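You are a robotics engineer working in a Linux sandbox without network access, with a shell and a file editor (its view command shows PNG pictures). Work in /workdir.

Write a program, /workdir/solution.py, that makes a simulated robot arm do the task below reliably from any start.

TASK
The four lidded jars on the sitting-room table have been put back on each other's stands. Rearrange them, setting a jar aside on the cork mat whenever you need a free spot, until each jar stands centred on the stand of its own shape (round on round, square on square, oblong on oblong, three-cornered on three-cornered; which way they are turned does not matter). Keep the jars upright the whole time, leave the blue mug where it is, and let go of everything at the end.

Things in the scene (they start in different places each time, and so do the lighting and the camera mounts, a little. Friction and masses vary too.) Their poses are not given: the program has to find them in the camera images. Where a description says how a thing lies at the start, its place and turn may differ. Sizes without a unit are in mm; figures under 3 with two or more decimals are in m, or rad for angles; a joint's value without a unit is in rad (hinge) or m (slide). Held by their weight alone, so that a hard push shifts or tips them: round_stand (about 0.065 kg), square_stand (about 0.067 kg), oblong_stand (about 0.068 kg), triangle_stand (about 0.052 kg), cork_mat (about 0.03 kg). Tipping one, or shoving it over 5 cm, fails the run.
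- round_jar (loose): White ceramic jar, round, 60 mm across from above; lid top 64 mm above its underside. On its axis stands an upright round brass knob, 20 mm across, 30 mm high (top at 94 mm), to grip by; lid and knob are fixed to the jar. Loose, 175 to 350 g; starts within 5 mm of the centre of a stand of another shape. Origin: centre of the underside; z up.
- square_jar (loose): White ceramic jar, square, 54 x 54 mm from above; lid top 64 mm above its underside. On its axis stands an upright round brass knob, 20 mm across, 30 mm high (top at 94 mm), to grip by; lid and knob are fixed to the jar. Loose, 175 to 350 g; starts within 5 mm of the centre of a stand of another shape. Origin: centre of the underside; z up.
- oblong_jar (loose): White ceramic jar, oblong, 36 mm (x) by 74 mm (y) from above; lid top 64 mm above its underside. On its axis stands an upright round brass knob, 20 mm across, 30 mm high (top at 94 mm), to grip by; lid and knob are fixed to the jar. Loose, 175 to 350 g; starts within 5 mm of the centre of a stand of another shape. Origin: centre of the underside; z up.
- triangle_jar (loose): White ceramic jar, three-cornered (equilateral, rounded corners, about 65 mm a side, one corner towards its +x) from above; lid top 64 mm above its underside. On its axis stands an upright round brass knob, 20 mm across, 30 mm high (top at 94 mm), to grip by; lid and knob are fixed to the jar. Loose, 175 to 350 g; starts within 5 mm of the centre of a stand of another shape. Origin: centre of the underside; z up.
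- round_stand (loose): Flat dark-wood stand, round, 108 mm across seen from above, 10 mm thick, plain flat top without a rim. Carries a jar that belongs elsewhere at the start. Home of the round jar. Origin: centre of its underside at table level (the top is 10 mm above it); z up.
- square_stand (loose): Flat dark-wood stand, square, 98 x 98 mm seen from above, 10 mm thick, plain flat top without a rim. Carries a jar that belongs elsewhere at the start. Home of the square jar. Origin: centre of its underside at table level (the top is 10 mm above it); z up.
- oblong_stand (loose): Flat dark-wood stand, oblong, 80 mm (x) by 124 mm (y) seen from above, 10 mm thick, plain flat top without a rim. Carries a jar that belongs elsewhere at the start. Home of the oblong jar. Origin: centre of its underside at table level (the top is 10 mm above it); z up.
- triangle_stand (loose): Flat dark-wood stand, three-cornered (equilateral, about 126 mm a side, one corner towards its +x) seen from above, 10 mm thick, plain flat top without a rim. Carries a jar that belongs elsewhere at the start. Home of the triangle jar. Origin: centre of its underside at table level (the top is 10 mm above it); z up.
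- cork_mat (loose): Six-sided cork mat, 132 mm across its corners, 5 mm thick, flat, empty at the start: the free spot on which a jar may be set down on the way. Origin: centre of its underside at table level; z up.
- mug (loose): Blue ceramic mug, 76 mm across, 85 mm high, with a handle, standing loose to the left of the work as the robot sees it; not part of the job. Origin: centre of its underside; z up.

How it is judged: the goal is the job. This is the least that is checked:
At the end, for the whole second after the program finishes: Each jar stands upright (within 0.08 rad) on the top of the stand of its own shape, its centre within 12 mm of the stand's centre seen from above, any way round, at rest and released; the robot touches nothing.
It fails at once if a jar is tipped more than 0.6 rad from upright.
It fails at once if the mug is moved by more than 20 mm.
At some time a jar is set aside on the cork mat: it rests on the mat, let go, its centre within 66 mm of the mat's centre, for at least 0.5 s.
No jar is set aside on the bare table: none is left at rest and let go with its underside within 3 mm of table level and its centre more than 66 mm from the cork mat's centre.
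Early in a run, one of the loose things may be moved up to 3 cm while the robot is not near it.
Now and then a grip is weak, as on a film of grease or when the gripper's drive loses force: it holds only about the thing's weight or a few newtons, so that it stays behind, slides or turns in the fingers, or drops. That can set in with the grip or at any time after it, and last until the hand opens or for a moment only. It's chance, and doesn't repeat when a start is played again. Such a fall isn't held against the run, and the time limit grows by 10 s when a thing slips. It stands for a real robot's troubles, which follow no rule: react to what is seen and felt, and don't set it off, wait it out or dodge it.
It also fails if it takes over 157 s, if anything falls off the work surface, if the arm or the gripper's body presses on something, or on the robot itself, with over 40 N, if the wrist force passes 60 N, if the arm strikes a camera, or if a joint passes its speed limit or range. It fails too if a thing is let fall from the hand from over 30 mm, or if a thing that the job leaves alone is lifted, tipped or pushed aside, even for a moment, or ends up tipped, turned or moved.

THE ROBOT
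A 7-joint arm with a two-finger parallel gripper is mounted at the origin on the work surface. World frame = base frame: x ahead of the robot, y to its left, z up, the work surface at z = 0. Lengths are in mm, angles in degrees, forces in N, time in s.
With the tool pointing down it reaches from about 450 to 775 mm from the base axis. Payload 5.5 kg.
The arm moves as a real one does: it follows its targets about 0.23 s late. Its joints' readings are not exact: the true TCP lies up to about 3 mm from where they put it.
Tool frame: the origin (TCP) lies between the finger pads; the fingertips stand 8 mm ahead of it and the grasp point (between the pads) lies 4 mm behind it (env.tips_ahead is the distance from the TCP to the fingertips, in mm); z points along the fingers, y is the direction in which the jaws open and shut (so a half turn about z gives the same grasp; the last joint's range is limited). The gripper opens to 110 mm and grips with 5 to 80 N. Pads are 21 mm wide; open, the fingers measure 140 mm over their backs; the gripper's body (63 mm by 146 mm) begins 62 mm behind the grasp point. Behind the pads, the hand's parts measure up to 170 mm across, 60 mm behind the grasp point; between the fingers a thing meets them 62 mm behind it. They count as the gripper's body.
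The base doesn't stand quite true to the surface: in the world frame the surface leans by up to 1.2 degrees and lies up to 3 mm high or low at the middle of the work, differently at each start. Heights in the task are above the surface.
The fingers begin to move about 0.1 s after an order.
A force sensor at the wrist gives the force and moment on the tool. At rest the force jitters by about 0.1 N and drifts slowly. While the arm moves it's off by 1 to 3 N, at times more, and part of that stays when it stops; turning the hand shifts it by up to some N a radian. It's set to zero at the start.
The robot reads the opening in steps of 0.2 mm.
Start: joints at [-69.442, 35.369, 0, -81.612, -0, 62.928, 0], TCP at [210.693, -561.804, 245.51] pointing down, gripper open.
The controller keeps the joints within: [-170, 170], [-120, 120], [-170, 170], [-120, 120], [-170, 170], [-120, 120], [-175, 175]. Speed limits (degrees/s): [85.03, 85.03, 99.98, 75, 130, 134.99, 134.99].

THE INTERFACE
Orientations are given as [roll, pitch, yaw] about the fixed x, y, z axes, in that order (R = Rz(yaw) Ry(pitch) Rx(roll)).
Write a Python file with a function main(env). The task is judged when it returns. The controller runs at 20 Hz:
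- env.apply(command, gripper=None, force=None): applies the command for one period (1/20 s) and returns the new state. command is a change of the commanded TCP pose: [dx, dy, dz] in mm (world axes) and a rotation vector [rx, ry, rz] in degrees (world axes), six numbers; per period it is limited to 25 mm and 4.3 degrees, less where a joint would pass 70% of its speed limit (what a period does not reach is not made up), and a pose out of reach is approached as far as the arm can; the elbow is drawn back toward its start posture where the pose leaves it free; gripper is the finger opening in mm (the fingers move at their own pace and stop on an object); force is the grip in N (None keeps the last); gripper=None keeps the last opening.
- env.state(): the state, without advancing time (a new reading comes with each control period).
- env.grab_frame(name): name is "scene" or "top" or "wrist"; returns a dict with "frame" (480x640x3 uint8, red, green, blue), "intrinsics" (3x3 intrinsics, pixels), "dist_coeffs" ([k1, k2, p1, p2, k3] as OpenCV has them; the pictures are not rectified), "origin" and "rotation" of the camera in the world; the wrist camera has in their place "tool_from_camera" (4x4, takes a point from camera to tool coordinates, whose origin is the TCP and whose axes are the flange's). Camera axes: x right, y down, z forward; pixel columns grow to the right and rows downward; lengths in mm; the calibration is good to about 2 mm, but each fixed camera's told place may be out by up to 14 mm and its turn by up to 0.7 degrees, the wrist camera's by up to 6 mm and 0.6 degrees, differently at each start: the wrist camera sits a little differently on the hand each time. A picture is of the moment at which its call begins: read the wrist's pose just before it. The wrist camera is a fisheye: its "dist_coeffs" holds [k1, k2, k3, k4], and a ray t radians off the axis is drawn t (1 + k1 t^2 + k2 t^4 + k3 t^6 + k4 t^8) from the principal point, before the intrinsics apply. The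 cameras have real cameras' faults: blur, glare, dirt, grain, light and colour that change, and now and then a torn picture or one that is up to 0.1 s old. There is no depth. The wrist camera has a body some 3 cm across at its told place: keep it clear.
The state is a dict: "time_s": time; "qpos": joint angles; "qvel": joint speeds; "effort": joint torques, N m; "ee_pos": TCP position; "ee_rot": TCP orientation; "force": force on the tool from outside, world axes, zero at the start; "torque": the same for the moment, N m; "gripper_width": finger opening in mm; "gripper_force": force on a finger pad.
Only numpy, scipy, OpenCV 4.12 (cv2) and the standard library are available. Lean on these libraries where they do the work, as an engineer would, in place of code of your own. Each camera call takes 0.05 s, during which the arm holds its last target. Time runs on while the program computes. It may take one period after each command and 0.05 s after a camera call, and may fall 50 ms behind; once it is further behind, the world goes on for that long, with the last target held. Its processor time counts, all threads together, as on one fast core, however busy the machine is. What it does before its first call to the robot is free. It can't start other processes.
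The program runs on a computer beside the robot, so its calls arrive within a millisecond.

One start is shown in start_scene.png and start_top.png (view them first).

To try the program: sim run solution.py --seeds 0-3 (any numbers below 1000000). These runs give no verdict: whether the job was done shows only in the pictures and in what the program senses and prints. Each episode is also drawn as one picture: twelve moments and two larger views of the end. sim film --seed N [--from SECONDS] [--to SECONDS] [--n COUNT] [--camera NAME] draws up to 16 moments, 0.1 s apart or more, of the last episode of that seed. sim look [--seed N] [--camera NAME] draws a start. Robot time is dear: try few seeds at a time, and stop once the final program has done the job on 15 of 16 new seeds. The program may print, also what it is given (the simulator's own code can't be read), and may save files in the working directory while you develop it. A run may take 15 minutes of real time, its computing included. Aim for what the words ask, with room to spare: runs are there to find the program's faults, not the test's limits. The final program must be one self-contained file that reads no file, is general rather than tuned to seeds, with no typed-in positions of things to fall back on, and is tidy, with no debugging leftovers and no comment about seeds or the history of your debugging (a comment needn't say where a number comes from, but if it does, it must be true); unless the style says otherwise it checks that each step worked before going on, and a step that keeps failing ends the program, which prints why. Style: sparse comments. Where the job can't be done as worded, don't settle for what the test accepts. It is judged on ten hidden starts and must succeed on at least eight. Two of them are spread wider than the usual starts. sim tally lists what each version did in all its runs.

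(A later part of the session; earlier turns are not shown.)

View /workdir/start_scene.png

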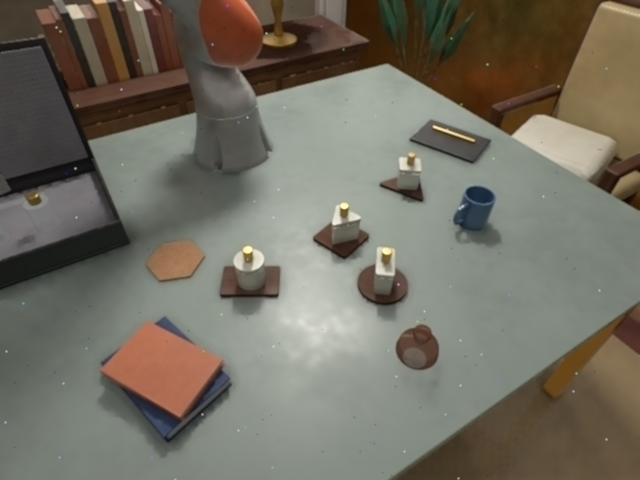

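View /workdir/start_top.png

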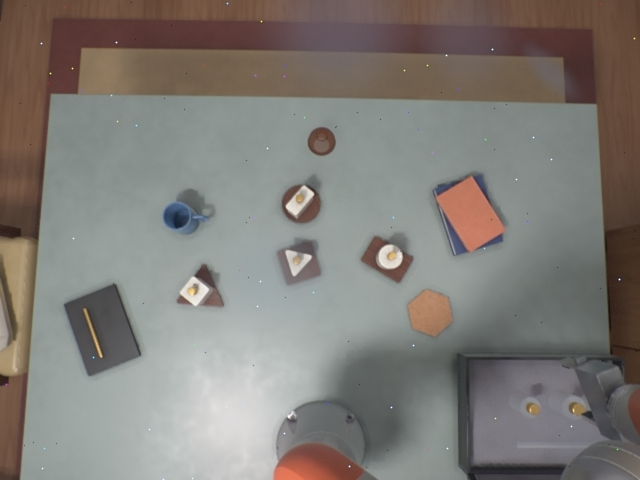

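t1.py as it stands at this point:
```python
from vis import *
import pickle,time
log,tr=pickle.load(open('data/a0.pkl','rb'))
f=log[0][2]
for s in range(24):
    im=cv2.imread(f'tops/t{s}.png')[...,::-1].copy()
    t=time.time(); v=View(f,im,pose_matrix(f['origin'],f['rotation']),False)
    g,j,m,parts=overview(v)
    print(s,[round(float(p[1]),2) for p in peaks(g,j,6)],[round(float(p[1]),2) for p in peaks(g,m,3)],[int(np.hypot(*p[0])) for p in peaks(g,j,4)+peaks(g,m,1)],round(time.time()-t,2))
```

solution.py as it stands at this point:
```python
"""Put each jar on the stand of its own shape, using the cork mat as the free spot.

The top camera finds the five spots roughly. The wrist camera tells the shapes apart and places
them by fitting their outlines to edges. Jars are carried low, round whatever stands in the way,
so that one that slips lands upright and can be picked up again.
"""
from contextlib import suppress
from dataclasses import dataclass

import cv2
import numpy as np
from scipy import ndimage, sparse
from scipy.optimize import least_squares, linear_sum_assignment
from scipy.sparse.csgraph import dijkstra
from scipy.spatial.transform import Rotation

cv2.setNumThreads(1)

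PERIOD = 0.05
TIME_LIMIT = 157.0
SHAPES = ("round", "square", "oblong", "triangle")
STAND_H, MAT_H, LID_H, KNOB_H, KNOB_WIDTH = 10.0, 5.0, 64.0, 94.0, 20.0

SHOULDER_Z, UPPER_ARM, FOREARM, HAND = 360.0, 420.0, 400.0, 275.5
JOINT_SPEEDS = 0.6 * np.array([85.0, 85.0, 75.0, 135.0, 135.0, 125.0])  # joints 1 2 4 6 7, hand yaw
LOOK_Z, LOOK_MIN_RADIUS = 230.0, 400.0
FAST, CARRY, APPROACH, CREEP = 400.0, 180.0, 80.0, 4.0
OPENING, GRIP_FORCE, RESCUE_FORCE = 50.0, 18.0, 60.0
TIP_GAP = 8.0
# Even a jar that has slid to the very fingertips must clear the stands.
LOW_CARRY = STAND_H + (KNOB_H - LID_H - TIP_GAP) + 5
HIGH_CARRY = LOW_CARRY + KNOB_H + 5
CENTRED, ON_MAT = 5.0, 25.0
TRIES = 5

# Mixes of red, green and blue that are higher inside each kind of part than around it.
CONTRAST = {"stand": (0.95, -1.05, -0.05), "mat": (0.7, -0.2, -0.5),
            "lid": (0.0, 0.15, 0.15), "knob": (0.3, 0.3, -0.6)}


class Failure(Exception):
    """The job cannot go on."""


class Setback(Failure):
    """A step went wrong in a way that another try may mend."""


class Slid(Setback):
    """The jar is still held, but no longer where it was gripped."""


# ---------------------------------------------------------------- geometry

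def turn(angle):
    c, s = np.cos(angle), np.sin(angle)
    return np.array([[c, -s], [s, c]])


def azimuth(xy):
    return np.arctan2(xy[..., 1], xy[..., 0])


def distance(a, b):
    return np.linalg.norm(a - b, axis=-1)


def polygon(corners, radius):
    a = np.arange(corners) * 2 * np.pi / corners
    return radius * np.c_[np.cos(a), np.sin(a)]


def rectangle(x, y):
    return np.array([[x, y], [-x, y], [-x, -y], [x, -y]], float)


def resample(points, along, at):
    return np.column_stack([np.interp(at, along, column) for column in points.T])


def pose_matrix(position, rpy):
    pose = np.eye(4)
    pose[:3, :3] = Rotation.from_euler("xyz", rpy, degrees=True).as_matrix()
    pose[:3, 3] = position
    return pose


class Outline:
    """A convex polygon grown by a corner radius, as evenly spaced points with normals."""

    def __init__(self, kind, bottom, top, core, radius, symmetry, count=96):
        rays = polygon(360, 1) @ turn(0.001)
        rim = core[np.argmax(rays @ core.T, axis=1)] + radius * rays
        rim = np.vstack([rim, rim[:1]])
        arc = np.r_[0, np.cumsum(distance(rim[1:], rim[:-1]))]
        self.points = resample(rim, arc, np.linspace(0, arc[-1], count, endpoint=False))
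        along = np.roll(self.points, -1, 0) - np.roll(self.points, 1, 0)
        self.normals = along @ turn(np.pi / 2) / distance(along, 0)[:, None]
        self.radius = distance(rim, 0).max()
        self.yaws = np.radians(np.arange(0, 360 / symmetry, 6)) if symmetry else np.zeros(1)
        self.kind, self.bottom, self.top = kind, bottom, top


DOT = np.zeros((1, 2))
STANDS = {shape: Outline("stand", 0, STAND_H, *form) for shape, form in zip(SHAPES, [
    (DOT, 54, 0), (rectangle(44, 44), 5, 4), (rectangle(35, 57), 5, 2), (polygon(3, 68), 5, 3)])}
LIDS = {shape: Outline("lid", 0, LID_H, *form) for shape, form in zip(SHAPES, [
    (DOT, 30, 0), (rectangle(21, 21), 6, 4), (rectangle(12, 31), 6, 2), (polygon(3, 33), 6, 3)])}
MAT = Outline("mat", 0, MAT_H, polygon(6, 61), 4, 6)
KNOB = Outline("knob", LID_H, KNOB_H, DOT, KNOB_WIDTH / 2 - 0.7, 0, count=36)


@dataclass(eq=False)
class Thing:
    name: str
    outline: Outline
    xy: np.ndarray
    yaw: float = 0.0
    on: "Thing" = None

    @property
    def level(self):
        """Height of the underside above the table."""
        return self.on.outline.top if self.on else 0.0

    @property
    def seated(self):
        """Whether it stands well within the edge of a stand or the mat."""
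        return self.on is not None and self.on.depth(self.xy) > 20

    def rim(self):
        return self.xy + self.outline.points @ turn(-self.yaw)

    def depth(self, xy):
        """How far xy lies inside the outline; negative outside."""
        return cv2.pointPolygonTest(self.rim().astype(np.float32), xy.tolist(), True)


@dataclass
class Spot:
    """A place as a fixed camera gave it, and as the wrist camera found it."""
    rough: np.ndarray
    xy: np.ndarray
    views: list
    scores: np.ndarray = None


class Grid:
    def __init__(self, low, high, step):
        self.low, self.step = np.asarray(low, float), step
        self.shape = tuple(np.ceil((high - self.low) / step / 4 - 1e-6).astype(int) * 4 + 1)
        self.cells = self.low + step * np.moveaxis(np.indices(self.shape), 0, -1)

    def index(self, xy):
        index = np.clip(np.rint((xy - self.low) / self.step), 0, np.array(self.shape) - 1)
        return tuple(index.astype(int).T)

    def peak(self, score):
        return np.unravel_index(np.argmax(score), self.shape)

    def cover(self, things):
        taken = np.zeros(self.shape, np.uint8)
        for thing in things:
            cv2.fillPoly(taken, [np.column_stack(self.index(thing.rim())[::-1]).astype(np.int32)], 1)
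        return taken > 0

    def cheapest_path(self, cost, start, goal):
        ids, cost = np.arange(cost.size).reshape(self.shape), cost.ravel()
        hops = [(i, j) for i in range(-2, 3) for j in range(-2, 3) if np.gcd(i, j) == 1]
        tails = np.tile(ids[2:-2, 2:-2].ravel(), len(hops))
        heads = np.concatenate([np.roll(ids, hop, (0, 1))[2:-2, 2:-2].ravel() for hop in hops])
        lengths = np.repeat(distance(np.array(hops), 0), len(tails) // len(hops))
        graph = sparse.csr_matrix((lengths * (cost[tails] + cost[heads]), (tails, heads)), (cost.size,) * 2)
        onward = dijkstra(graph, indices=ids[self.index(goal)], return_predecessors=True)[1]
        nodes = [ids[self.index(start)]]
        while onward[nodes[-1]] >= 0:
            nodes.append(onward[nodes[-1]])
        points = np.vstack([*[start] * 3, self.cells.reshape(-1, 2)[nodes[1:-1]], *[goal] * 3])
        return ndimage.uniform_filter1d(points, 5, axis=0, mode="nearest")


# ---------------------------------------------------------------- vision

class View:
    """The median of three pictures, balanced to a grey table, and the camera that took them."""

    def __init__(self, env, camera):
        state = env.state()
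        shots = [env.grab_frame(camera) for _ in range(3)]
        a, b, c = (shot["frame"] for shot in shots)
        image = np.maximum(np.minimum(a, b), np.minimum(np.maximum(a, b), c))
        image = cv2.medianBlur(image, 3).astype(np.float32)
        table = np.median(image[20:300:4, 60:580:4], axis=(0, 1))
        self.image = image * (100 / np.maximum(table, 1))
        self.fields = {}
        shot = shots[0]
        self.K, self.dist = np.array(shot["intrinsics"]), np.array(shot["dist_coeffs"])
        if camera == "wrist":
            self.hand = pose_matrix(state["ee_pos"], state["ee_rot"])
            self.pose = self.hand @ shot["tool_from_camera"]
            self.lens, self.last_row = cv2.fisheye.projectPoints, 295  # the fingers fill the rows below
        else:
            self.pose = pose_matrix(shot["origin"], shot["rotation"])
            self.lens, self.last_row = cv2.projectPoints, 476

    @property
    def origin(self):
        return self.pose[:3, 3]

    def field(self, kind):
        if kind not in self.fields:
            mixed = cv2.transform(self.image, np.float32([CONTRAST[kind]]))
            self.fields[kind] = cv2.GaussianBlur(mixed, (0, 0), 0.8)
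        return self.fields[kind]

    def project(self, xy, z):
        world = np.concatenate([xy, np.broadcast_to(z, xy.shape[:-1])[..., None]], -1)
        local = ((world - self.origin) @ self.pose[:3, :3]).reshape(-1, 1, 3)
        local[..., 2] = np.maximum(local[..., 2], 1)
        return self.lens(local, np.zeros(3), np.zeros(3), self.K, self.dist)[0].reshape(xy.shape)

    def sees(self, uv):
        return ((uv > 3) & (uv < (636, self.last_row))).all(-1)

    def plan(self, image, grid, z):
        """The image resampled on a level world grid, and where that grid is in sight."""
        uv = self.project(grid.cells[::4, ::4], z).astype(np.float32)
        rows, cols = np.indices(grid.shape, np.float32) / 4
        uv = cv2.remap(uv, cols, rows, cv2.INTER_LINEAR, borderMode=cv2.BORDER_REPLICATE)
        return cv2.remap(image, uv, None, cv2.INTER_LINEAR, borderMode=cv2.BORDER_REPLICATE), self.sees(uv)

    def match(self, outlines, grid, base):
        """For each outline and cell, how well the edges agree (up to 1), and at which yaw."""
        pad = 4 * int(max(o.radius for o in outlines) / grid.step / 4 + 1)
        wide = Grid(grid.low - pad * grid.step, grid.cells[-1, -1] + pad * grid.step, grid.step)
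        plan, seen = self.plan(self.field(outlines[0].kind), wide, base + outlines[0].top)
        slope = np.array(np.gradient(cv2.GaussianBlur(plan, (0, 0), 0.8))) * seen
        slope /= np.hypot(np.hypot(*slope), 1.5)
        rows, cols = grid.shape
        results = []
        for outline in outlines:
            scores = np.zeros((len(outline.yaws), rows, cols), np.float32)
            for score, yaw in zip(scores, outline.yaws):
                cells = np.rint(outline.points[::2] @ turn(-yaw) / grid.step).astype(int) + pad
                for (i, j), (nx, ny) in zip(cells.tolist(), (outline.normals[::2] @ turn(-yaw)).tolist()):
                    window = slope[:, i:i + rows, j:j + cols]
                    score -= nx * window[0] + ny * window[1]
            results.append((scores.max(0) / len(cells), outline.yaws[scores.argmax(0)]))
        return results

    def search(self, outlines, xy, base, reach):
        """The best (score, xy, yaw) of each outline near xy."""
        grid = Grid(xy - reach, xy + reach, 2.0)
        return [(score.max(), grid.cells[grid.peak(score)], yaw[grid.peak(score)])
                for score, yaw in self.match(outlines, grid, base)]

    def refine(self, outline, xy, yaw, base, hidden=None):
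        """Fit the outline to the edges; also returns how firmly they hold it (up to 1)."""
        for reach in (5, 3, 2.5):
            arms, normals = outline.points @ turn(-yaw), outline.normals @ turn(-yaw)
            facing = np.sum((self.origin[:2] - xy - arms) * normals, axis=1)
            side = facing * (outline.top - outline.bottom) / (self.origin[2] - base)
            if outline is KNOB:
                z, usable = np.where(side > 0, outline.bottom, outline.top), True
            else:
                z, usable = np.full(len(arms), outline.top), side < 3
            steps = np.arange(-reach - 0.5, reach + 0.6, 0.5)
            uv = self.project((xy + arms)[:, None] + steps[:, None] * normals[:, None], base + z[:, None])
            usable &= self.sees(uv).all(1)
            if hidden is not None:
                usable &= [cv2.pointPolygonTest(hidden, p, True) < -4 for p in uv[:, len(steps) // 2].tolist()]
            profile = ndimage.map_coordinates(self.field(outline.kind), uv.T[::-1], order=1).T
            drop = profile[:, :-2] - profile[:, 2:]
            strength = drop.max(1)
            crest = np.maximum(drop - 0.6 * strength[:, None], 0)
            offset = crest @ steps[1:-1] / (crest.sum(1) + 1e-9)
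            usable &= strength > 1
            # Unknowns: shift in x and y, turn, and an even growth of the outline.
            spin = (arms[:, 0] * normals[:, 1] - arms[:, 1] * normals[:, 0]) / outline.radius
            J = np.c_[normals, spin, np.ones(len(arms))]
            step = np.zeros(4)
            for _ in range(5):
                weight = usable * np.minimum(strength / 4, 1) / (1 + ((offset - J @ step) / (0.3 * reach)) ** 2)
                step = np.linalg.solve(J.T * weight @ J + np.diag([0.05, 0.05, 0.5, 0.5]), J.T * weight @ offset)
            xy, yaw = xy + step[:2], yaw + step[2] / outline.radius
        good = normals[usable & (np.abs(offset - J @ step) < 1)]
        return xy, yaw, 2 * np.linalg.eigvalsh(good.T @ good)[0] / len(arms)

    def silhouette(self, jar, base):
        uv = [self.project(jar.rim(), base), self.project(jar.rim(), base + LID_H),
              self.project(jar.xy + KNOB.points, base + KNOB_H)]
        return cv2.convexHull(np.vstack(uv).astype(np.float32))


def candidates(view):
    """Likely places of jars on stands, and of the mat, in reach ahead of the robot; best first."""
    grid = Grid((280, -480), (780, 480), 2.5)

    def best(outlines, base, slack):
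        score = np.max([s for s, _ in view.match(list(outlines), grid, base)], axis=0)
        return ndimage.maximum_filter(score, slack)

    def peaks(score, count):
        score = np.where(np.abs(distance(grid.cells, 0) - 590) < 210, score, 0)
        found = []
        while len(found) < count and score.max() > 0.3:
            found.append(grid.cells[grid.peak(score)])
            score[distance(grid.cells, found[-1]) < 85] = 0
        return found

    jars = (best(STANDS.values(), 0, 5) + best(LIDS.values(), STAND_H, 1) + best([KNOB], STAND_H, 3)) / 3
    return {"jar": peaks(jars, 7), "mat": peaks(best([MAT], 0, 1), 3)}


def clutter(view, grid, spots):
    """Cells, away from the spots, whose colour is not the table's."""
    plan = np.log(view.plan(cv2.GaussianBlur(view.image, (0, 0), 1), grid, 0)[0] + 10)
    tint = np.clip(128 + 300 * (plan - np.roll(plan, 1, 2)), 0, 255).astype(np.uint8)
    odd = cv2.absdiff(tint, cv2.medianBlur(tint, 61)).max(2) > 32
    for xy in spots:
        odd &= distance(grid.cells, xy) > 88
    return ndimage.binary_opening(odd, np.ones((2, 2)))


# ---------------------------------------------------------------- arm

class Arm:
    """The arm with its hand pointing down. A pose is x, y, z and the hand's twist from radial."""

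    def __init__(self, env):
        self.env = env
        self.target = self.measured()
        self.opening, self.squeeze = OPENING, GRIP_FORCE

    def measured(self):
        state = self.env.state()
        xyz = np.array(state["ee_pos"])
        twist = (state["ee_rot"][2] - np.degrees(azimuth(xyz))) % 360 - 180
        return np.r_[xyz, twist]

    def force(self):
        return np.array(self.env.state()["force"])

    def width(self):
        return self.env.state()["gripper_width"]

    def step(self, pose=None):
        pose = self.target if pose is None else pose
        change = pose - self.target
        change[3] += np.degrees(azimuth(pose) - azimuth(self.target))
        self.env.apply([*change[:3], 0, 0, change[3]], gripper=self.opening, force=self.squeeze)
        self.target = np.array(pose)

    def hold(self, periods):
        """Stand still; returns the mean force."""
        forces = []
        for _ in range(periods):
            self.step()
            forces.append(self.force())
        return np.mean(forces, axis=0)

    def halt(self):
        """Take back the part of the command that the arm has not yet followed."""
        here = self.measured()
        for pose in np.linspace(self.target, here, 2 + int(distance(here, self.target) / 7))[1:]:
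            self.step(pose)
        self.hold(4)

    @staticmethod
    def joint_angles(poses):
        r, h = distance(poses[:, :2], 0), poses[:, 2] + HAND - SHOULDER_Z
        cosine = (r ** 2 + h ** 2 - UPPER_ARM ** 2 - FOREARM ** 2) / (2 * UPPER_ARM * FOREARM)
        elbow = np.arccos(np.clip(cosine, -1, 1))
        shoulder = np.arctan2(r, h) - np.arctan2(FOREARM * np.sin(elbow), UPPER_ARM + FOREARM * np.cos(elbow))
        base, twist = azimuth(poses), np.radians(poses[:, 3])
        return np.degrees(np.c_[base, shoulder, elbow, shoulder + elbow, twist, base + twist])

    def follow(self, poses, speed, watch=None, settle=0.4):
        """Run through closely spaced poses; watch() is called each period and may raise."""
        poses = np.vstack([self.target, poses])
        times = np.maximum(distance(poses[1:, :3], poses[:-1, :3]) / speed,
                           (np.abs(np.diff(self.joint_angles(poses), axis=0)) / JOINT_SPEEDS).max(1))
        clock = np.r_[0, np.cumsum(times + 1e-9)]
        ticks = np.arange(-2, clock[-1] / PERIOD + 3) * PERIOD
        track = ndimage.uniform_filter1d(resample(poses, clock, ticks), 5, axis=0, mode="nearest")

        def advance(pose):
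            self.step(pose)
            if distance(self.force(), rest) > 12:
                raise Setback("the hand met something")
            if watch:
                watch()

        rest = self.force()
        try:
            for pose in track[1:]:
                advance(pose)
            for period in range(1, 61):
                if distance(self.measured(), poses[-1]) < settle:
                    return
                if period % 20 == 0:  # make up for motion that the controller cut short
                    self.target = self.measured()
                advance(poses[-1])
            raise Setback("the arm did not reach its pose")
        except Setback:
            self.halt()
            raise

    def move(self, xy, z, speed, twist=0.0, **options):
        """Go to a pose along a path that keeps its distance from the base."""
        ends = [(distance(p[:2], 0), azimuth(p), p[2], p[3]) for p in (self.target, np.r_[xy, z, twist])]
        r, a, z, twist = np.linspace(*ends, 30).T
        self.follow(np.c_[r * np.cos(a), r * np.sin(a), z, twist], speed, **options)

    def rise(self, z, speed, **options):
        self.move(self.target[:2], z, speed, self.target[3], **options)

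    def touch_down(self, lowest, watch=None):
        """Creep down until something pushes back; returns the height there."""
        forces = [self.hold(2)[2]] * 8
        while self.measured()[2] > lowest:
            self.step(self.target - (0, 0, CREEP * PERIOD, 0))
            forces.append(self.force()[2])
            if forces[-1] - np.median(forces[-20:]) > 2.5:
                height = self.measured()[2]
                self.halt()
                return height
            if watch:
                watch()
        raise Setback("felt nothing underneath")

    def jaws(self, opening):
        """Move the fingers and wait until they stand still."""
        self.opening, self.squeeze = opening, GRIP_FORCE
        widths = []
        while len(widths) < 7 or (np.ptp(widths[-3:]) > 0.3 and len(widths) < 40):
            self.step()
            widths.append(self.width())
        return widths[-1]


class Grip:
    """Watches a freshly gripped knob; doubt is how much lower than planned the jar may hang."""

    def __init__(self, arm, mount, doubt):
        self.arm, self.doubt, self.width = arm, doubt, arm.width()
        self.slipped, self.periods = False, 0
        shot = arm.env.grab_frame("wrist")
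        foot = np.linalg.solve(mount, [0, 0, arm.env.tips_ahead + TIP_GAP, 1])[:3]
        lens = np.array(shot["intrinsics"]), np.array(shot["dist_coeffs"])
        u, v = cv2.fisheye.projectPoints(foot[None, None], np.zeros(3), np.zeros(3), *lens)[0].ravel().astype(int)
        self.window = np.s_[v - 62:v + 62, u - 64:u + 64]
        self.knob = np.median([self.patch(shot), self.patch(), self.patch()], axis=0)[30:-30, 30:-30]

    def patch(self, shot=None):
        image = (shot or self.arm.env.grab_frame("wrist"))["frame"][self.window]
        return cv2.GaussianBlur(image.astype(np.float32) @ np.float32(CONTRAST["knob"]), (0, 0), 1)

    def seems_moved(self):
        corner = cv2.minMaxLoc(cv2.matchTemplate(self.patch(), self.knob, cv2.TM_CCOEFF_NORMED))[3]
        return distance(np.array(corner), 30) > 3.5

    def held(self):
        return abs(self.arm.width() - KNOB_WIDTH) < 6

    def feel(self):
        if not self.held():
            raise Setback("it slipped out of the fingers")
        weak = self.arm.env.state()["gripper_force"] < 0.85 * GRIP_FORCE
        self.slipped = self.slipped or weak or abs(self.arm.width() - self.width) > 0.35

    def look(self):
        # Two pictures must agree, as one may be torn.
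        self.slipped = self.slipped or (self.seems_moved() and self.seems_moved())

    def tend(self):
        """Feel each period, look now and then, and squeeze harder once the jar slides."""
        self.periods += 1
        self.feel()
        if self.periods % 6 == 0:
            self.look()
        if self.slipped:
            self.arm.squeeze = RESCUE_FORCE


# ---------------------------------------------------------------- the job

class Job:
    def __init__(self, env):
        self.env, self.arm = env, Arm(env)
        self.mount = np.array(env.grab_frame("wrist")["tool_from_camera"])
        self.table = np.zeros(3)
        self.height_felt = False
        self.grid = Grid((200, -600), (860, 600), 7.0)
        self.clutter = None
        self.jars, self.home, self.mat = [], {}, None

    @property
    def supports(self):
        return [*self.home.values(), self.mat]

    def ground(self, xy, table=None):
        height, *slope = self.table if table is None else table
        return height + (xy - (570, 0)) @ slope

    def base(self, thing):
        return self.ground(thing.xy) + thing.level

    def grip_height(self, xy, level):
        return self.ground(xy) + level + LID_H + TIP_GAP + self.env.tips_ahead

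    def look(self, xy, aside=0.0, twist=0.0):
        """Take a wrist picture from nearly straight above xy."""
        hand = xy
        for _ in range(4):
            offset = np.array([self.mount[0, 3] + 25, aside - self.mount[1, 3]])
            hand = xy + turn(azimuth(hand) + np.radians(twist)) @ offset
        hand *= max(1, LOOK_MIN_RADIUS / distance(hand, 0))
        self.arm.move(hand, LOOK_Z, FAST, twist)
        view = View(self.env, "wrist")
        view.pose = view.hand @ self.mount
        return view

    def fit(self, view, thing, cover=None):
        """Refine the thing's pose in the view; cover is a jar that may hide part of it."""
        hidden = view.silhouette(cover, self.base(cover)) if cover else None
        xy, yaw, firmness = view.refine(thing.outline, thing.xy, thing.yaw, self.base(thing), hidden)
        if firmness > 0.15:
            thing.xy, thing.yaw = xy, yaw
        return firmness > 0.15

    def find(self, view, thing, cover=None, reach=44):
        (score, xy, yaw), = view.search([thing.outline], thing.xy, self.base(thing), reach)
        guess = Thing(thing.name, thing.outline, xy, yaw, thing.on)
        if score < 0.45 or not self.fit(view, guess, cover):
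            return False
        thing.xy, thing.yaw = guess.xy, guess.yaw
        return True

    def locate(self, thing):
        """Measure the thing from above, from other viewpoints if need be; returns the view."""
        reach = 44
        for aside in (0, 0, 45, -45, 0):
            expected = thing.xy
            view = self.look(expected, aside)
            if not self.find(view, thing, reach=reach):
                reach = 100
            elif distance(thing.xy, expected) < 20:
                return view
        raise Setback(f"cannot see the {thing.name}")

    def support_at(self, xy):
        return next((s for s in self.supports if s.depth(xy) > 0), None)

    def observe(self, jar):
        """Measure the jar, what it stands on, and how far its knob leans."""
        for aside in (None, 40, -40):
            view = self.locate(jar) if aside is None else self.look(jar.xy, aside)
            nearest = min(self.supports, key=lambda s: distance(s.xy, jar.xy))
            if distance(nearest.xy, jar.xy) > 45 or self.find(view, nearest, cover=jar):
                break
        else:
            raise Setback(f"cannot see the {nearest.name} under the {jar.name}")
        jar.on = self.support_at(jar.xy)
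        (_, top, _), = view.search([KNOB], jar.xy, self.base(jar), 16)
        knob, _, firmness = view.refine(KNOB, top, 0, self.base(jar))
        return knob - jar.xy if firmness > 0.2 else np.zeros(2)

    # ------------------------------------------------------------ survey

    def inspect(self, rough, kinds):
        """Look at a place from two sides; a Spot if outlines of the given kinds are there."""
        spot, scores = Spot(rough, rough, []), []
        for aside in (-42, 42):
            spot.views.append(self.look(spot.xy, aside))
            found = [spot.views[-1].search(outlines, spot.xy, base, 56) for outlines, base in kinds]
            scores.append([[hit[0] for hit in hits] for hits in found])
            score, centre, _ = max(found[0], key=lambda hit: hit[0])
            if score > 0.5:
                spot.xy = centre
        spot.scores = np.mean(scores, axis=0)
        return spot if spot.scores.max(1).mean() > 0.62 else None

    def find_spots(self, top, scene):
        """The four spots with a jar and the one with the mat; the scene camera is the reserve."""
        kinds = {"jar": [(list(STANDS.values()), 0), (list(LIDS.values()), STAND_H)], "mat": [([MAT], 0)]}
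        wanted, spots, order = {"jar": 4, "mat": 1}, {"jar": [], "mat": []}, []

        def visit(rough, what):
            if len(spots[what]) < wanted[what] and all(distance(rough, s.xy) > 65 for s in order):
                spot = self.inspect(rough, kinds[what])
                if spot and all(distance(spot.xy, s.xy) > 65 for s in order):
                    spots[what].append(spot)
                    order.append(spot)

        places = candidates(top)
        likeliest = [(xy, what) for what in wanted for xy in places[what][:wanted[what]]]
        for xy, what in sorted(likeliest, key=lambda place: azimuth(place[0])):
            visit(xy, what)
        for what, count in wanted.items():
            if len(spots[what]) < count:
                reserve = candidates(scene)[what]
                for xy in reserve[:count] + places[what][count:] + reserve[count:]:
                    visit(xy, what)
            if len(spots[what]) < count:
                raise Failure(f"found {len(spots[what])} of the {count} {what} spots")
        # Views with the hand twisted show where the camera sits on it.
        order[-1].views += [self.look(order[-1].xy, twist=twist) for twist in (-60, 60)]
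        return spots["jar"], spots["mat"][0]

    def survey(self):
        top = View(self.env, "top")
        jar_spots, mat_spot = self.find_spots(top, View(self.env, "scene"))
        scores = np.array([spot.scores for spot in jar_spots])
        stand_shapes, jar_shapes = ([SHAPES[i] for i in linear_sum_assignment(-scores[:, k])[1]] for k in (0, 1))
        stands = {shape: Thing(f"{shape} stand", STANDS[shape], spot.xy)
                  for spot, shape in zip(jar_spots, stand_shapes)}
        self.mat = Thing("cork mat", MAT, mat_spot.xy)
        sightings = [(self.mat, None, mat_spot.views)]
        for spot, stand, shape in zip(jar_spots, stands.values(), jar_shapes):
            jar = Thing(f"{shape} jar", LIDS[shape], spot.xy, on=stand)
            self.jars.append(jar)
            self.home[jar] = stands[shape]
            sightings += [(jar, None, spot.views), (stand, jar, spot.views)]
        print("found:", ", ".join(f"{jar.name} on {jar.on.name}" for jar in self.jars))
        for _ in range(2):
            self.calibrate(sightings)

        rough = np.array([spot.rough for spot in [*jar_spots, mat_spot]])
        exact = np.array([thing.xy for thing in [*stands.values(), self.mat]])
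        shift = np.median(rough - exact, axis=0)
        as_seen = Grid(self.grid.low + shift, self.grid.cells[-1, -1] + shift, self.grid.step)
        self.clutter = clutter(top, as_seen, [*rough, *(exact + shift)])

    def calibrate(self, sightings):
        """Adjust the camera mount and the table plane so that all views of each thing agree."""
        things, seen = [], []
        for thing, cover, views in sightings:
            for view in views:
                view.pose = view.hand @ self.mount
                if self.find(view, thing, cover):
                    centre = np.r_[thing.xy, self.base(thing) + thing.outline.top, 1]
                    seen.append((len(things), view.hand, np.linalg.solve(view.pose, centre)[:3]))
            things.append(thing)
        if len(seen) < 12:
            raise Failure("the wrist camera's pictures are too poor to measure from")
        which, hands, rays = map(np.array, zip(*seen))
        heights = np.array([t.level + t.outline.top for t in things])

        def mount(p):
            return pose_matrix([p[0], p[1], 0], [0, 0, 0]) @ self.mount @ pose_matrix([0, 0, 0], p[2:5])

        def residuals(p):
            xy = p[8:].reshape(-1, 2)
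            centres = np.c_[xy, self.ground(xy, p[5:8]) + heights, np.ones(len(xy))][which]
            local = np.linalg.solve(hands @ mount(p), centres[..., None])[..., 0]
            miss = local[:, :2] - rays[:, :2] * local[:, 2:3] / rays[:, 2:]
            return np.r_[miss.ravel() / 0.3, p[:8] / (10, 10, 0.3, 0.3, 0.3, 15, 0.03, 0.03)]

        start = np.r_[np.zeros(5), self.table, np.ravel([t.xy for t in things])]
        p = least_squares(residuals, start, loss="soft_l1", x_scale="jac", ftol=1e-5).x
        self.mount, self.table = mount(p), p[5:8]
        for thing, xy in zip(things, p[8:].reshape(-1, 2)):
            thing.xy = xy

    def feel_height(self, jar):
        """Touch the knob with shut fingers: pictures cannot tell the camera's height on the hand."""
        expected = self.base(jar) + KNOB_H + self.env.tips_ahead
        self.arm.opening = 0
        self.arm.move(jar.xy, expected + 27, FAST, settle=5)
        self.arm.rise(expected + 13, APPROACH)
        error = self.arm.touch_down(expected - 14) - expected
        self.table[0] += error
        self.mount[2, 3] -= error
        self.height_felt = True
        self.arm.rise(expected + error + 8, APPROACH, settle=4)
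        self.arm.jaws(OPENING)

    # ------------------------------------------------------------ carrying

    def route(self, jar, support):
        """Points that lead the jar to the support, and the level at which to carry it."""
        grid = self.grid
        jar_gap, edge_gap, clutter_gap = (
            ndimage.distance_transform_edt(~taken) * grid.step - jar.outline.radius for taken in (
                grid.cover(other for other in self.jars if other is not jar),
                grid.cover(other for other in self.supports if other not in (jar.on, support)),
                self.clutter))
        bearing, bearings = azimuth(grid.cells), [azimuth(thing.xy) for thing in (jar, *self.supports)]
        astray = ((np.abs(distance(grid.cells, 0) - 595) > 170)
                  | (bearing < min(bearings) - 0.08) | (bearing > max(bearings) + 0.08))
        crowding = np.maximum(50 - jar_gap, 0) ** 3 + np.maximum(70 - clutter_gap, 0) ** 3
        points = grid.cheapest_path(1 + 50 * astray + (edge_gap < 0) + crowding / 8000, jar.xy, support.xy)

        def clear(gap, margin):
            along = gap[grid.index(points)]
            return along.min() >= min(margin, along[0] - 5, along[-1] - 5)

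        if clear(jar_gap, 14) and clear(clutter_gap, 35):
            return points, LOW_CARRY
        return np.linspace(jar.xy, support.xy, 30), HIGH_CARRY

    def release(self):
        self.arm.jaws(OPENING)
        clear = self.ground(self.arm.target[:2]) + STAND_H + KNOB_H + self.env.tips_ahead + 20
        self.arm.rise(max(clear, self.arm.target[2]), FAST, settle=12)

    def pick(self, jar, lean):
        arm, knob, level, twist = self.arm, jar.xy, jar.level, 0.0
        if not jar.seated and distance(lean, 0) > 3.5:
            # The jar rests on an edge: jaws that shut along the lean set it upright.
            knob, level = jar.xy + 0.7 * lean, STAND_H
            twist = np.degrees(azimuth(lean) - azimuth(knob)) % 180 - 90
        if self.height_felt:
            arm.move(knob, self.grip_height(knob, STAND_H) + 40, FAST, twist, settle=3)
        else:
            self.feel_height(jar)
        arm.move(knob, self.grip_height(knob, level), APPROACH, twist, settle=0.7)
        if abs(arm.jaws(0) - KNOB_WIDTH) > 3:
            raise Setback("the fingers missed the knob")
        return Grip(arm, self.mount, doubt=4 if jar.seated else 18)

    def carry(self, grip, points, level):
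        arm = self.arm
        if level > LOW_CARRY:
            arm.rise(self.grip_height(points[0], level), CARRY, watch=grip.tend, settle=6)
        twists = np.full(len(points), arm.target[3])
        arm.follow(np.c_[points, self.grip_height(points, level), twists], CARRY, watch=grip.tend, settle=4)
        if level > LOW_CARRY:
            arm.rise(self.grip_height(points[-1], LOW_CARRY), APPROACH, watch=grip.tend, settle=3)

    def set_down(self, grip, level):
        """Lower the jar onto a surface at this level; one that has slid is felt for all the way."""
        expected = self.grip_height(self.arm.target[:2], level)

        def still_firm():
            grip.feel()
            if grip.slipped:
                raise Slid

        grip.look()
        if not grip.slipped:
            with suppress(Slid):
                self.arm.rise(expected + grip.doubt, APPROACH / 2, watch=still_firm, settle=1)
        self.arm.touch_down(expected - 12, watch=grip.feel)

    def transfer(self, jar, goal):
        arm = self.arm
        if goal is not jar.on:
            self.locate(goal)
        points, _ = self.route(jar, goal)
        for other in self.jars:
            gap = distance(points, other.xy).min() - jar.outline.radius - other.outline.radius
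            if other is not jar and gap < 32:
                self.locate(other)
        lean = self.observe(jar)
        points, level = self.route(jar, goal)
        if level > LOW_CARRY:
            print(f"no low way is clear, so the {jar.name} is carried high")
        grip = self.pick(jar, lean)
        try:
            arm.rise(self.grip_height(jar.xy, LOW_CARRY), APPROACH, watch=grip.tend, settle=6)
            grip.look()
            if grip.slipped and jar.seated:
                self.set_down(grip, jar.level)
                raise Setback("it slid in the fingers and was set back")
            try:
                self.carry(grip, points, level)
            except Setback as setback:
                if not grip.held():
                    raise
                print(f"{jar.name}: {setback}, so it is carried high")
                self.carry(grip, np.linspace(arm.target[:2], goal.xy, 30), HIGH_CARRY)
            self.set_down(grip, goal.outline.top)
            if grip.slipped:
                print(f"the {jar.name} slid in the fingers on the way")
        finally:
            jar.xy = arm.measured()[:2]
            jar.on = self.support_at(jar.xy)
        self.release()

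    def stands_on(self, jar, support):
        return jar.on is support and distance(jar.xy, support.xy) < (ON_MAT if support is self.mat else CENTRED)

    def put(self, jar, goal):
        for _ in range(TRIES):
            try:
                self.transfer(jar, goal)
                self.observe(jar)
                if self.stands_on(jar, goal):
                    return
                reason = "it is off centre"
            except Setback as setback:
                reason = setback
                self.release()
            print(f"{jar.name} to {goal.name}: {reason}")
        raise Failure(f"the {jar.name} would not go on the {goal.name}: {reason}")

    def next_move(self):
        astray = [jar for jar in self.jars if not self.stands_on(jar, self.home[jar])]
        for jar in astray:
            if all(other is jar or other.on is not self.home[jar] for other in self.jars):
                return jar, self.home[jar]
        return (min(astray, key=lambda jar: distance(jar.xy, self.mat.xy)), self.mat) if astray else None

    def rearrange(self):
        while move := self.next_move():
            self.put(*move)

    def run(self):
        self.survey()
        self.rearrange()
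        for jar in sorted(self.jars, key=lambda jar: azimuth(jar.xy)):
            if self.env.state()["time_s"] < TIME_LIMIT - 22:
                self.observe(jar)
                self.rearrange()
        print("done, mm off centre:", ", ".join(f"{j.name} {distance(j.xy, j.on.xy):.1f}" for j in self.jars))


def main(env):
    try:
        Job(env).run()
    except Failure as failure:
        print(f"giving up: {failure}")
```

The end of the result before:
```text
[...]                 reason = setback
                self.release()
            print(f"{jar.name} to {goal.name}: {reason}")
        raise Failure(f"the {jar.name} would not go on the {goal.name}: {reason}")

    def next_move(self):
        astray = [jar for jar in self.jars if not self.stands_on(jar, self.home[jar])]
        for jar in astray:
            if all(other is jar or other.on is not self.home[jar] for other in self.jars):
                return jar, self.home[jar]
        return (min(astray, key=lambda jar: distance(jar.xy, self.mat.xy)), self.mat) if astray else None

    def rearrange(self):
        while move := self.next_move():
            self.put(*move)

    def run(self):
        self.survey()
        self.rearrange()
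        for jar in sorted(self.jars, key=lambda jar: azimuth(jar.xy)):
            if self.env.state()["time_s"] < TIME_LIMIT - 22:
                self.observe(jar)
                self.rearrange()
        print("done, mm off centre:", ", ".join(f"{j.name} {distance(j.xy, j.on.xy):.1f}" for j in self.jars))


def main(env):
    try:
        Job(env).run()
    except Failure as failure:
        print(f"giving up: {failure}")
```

```bash
cd /workdir; python3 - <<'E'
s=open('solution.py').read()
def rep(a,b):
    global s
    assert s.count(a)==1,(s.count(a),a)
    s=s.replace(a,b)
rep("so that one that slips lands upright and can be picked up again.","so that one that slips is likely to land upright and can be picked up again.")
rep('''        lean = self.observe(jar)
''','''        lean = self.observe(jar)
        if self.stands_on(jar, goal):
            return
''')
open('solution.py','w').write(s)
E
cat > t5.py <<'E'
import solution as S, pickle, cv2, numpy as np, time
log,tr=pickle.load(open('data/a0.pkl','rb'))
class E:
    def __init__(s,f,im): s.f={**f,'frame':im}
    def state(s): return None
    def grab_frame(s,n): return s.f
out=[];hi=tot=0
for k in range(24):
    v=S.View(E(log[0][2],cv2.imread(f'tops/t{k}.png')[...,::-1].copy()),'top'); c=S.candidates(v)
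    P=c['jar'][:4]+c['mat'][:1]
    J=S.Job.__new__(S.Job); J.grid=g=S.Grid((200,-600),(860,600),7.0); J.clutter=S.clutter(v,g,P)
    sup=[S.Thing('s',S.STANDS['square'],p) for p in P]; J.home=dict(enumerate(sup[:4])); J.mat=sup[4]
    o=np.clip(v.plan(v.image,g,0)[0]*1.3,0,255).astype('u1')[...,::-1].copy(); o[J.clutter]=(0,0,255); o=cv2.resize(o,None,fx=2.7,fy=2.7)
    for free in range(5):
        J.jars=[S.Thing('j',S.LIDS['oblong'],s.xy,0.5,s) for i,s in enumerate(sup) if i!=free]
        for j in J.jars:
            p,l=J.route(j,sup[free]); tot+=1; hi+=l>S.LOW_CARRY
            cv2.polylines(o,[(((p-g.low)/7+.5)*2.7)[:,::-1].astype('i4')],False,(0,255,0) if l==S.LOW_CARRY else (255,0,255))
    out.append(o[::-1,::-1])
print(hi,tot);cv2.imwrite('z.png',np.vstack([np.hstack(out[i*4:i*4+4]) for i in range(6)]))
E
python3 t5.py
```

View /workdir/z.png

```text
2 480
```

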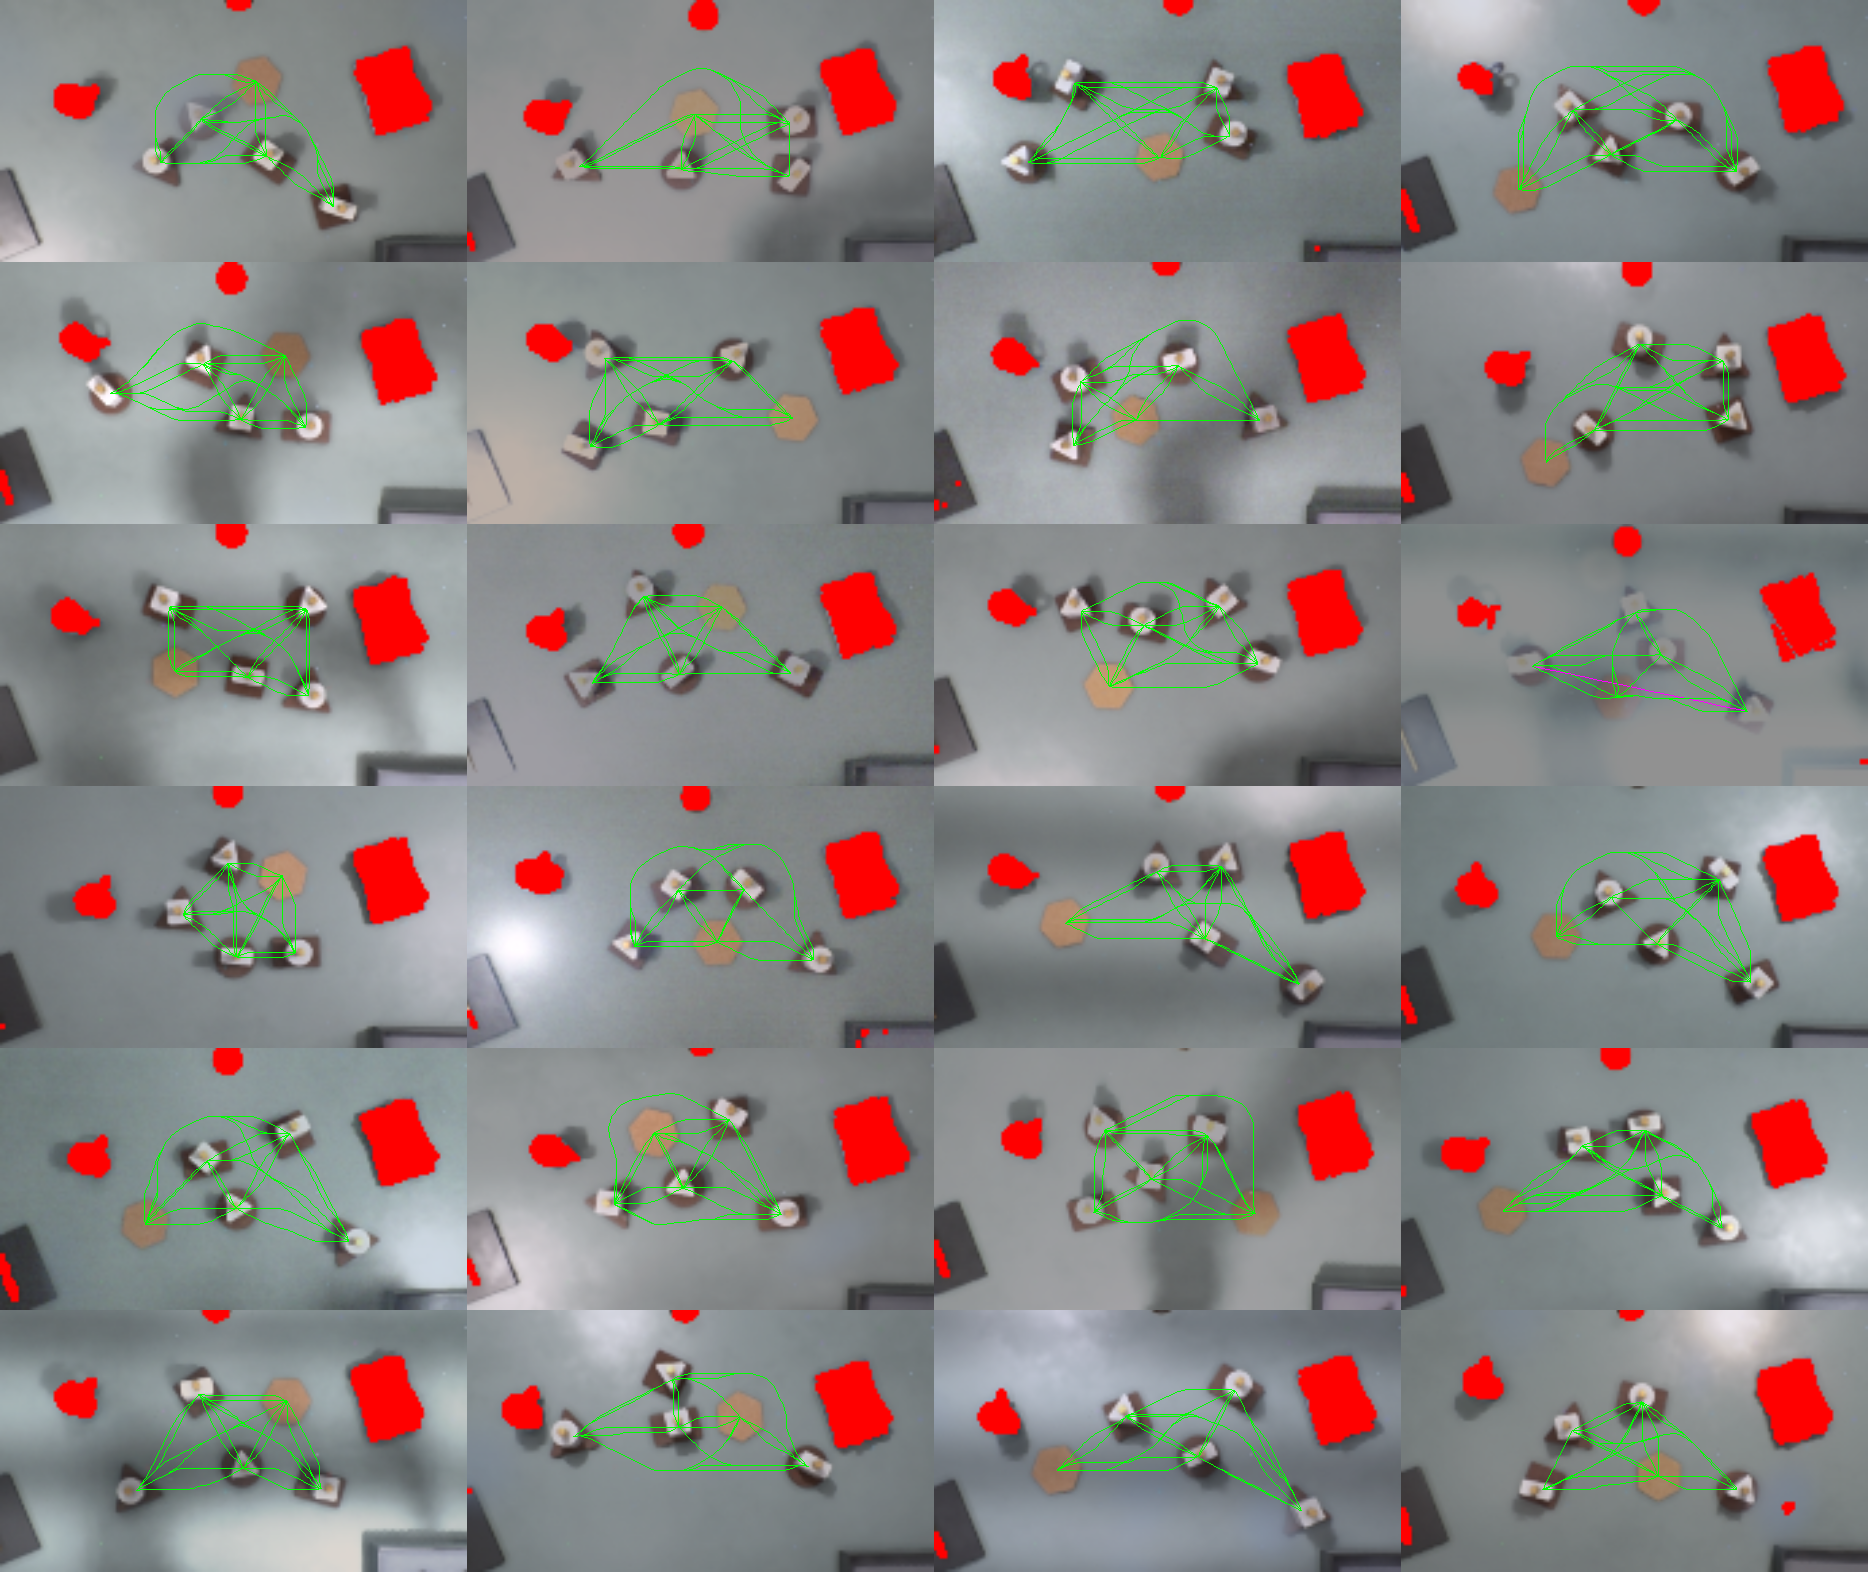

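```bash
cd /workdir; python3 - <<'E'
s=open('solution.py').read()
a='''    odd = cv2.absdiff(tint, cv2.medianBlur(tint, 61)).max(2) > 32
    for xy in spots:
        odd &= distance(grid.cells, xy) > 88
    return ndimage.binary_opening(odd, np.ones((2, 2)))
'''
b='''    oddness = cv2.absdiff(tint, cv2.medianBlur(tint, 61)).max(2)
    for xy in spots:
        oddness[distance(grid.cells, xy) < 88] = 0
    surely = ndimage.binary_opening(oddness > 28, np.ones((2, 2)))
    return ndimage.binary_dilation(surely, iterations=6, mask=oddness > 14)
'''
assert a in s
open('solution.py','w').write(s.replace(a,b))
E
python3 t5.py
```

View /workdir/z.png

```text
2 480
```

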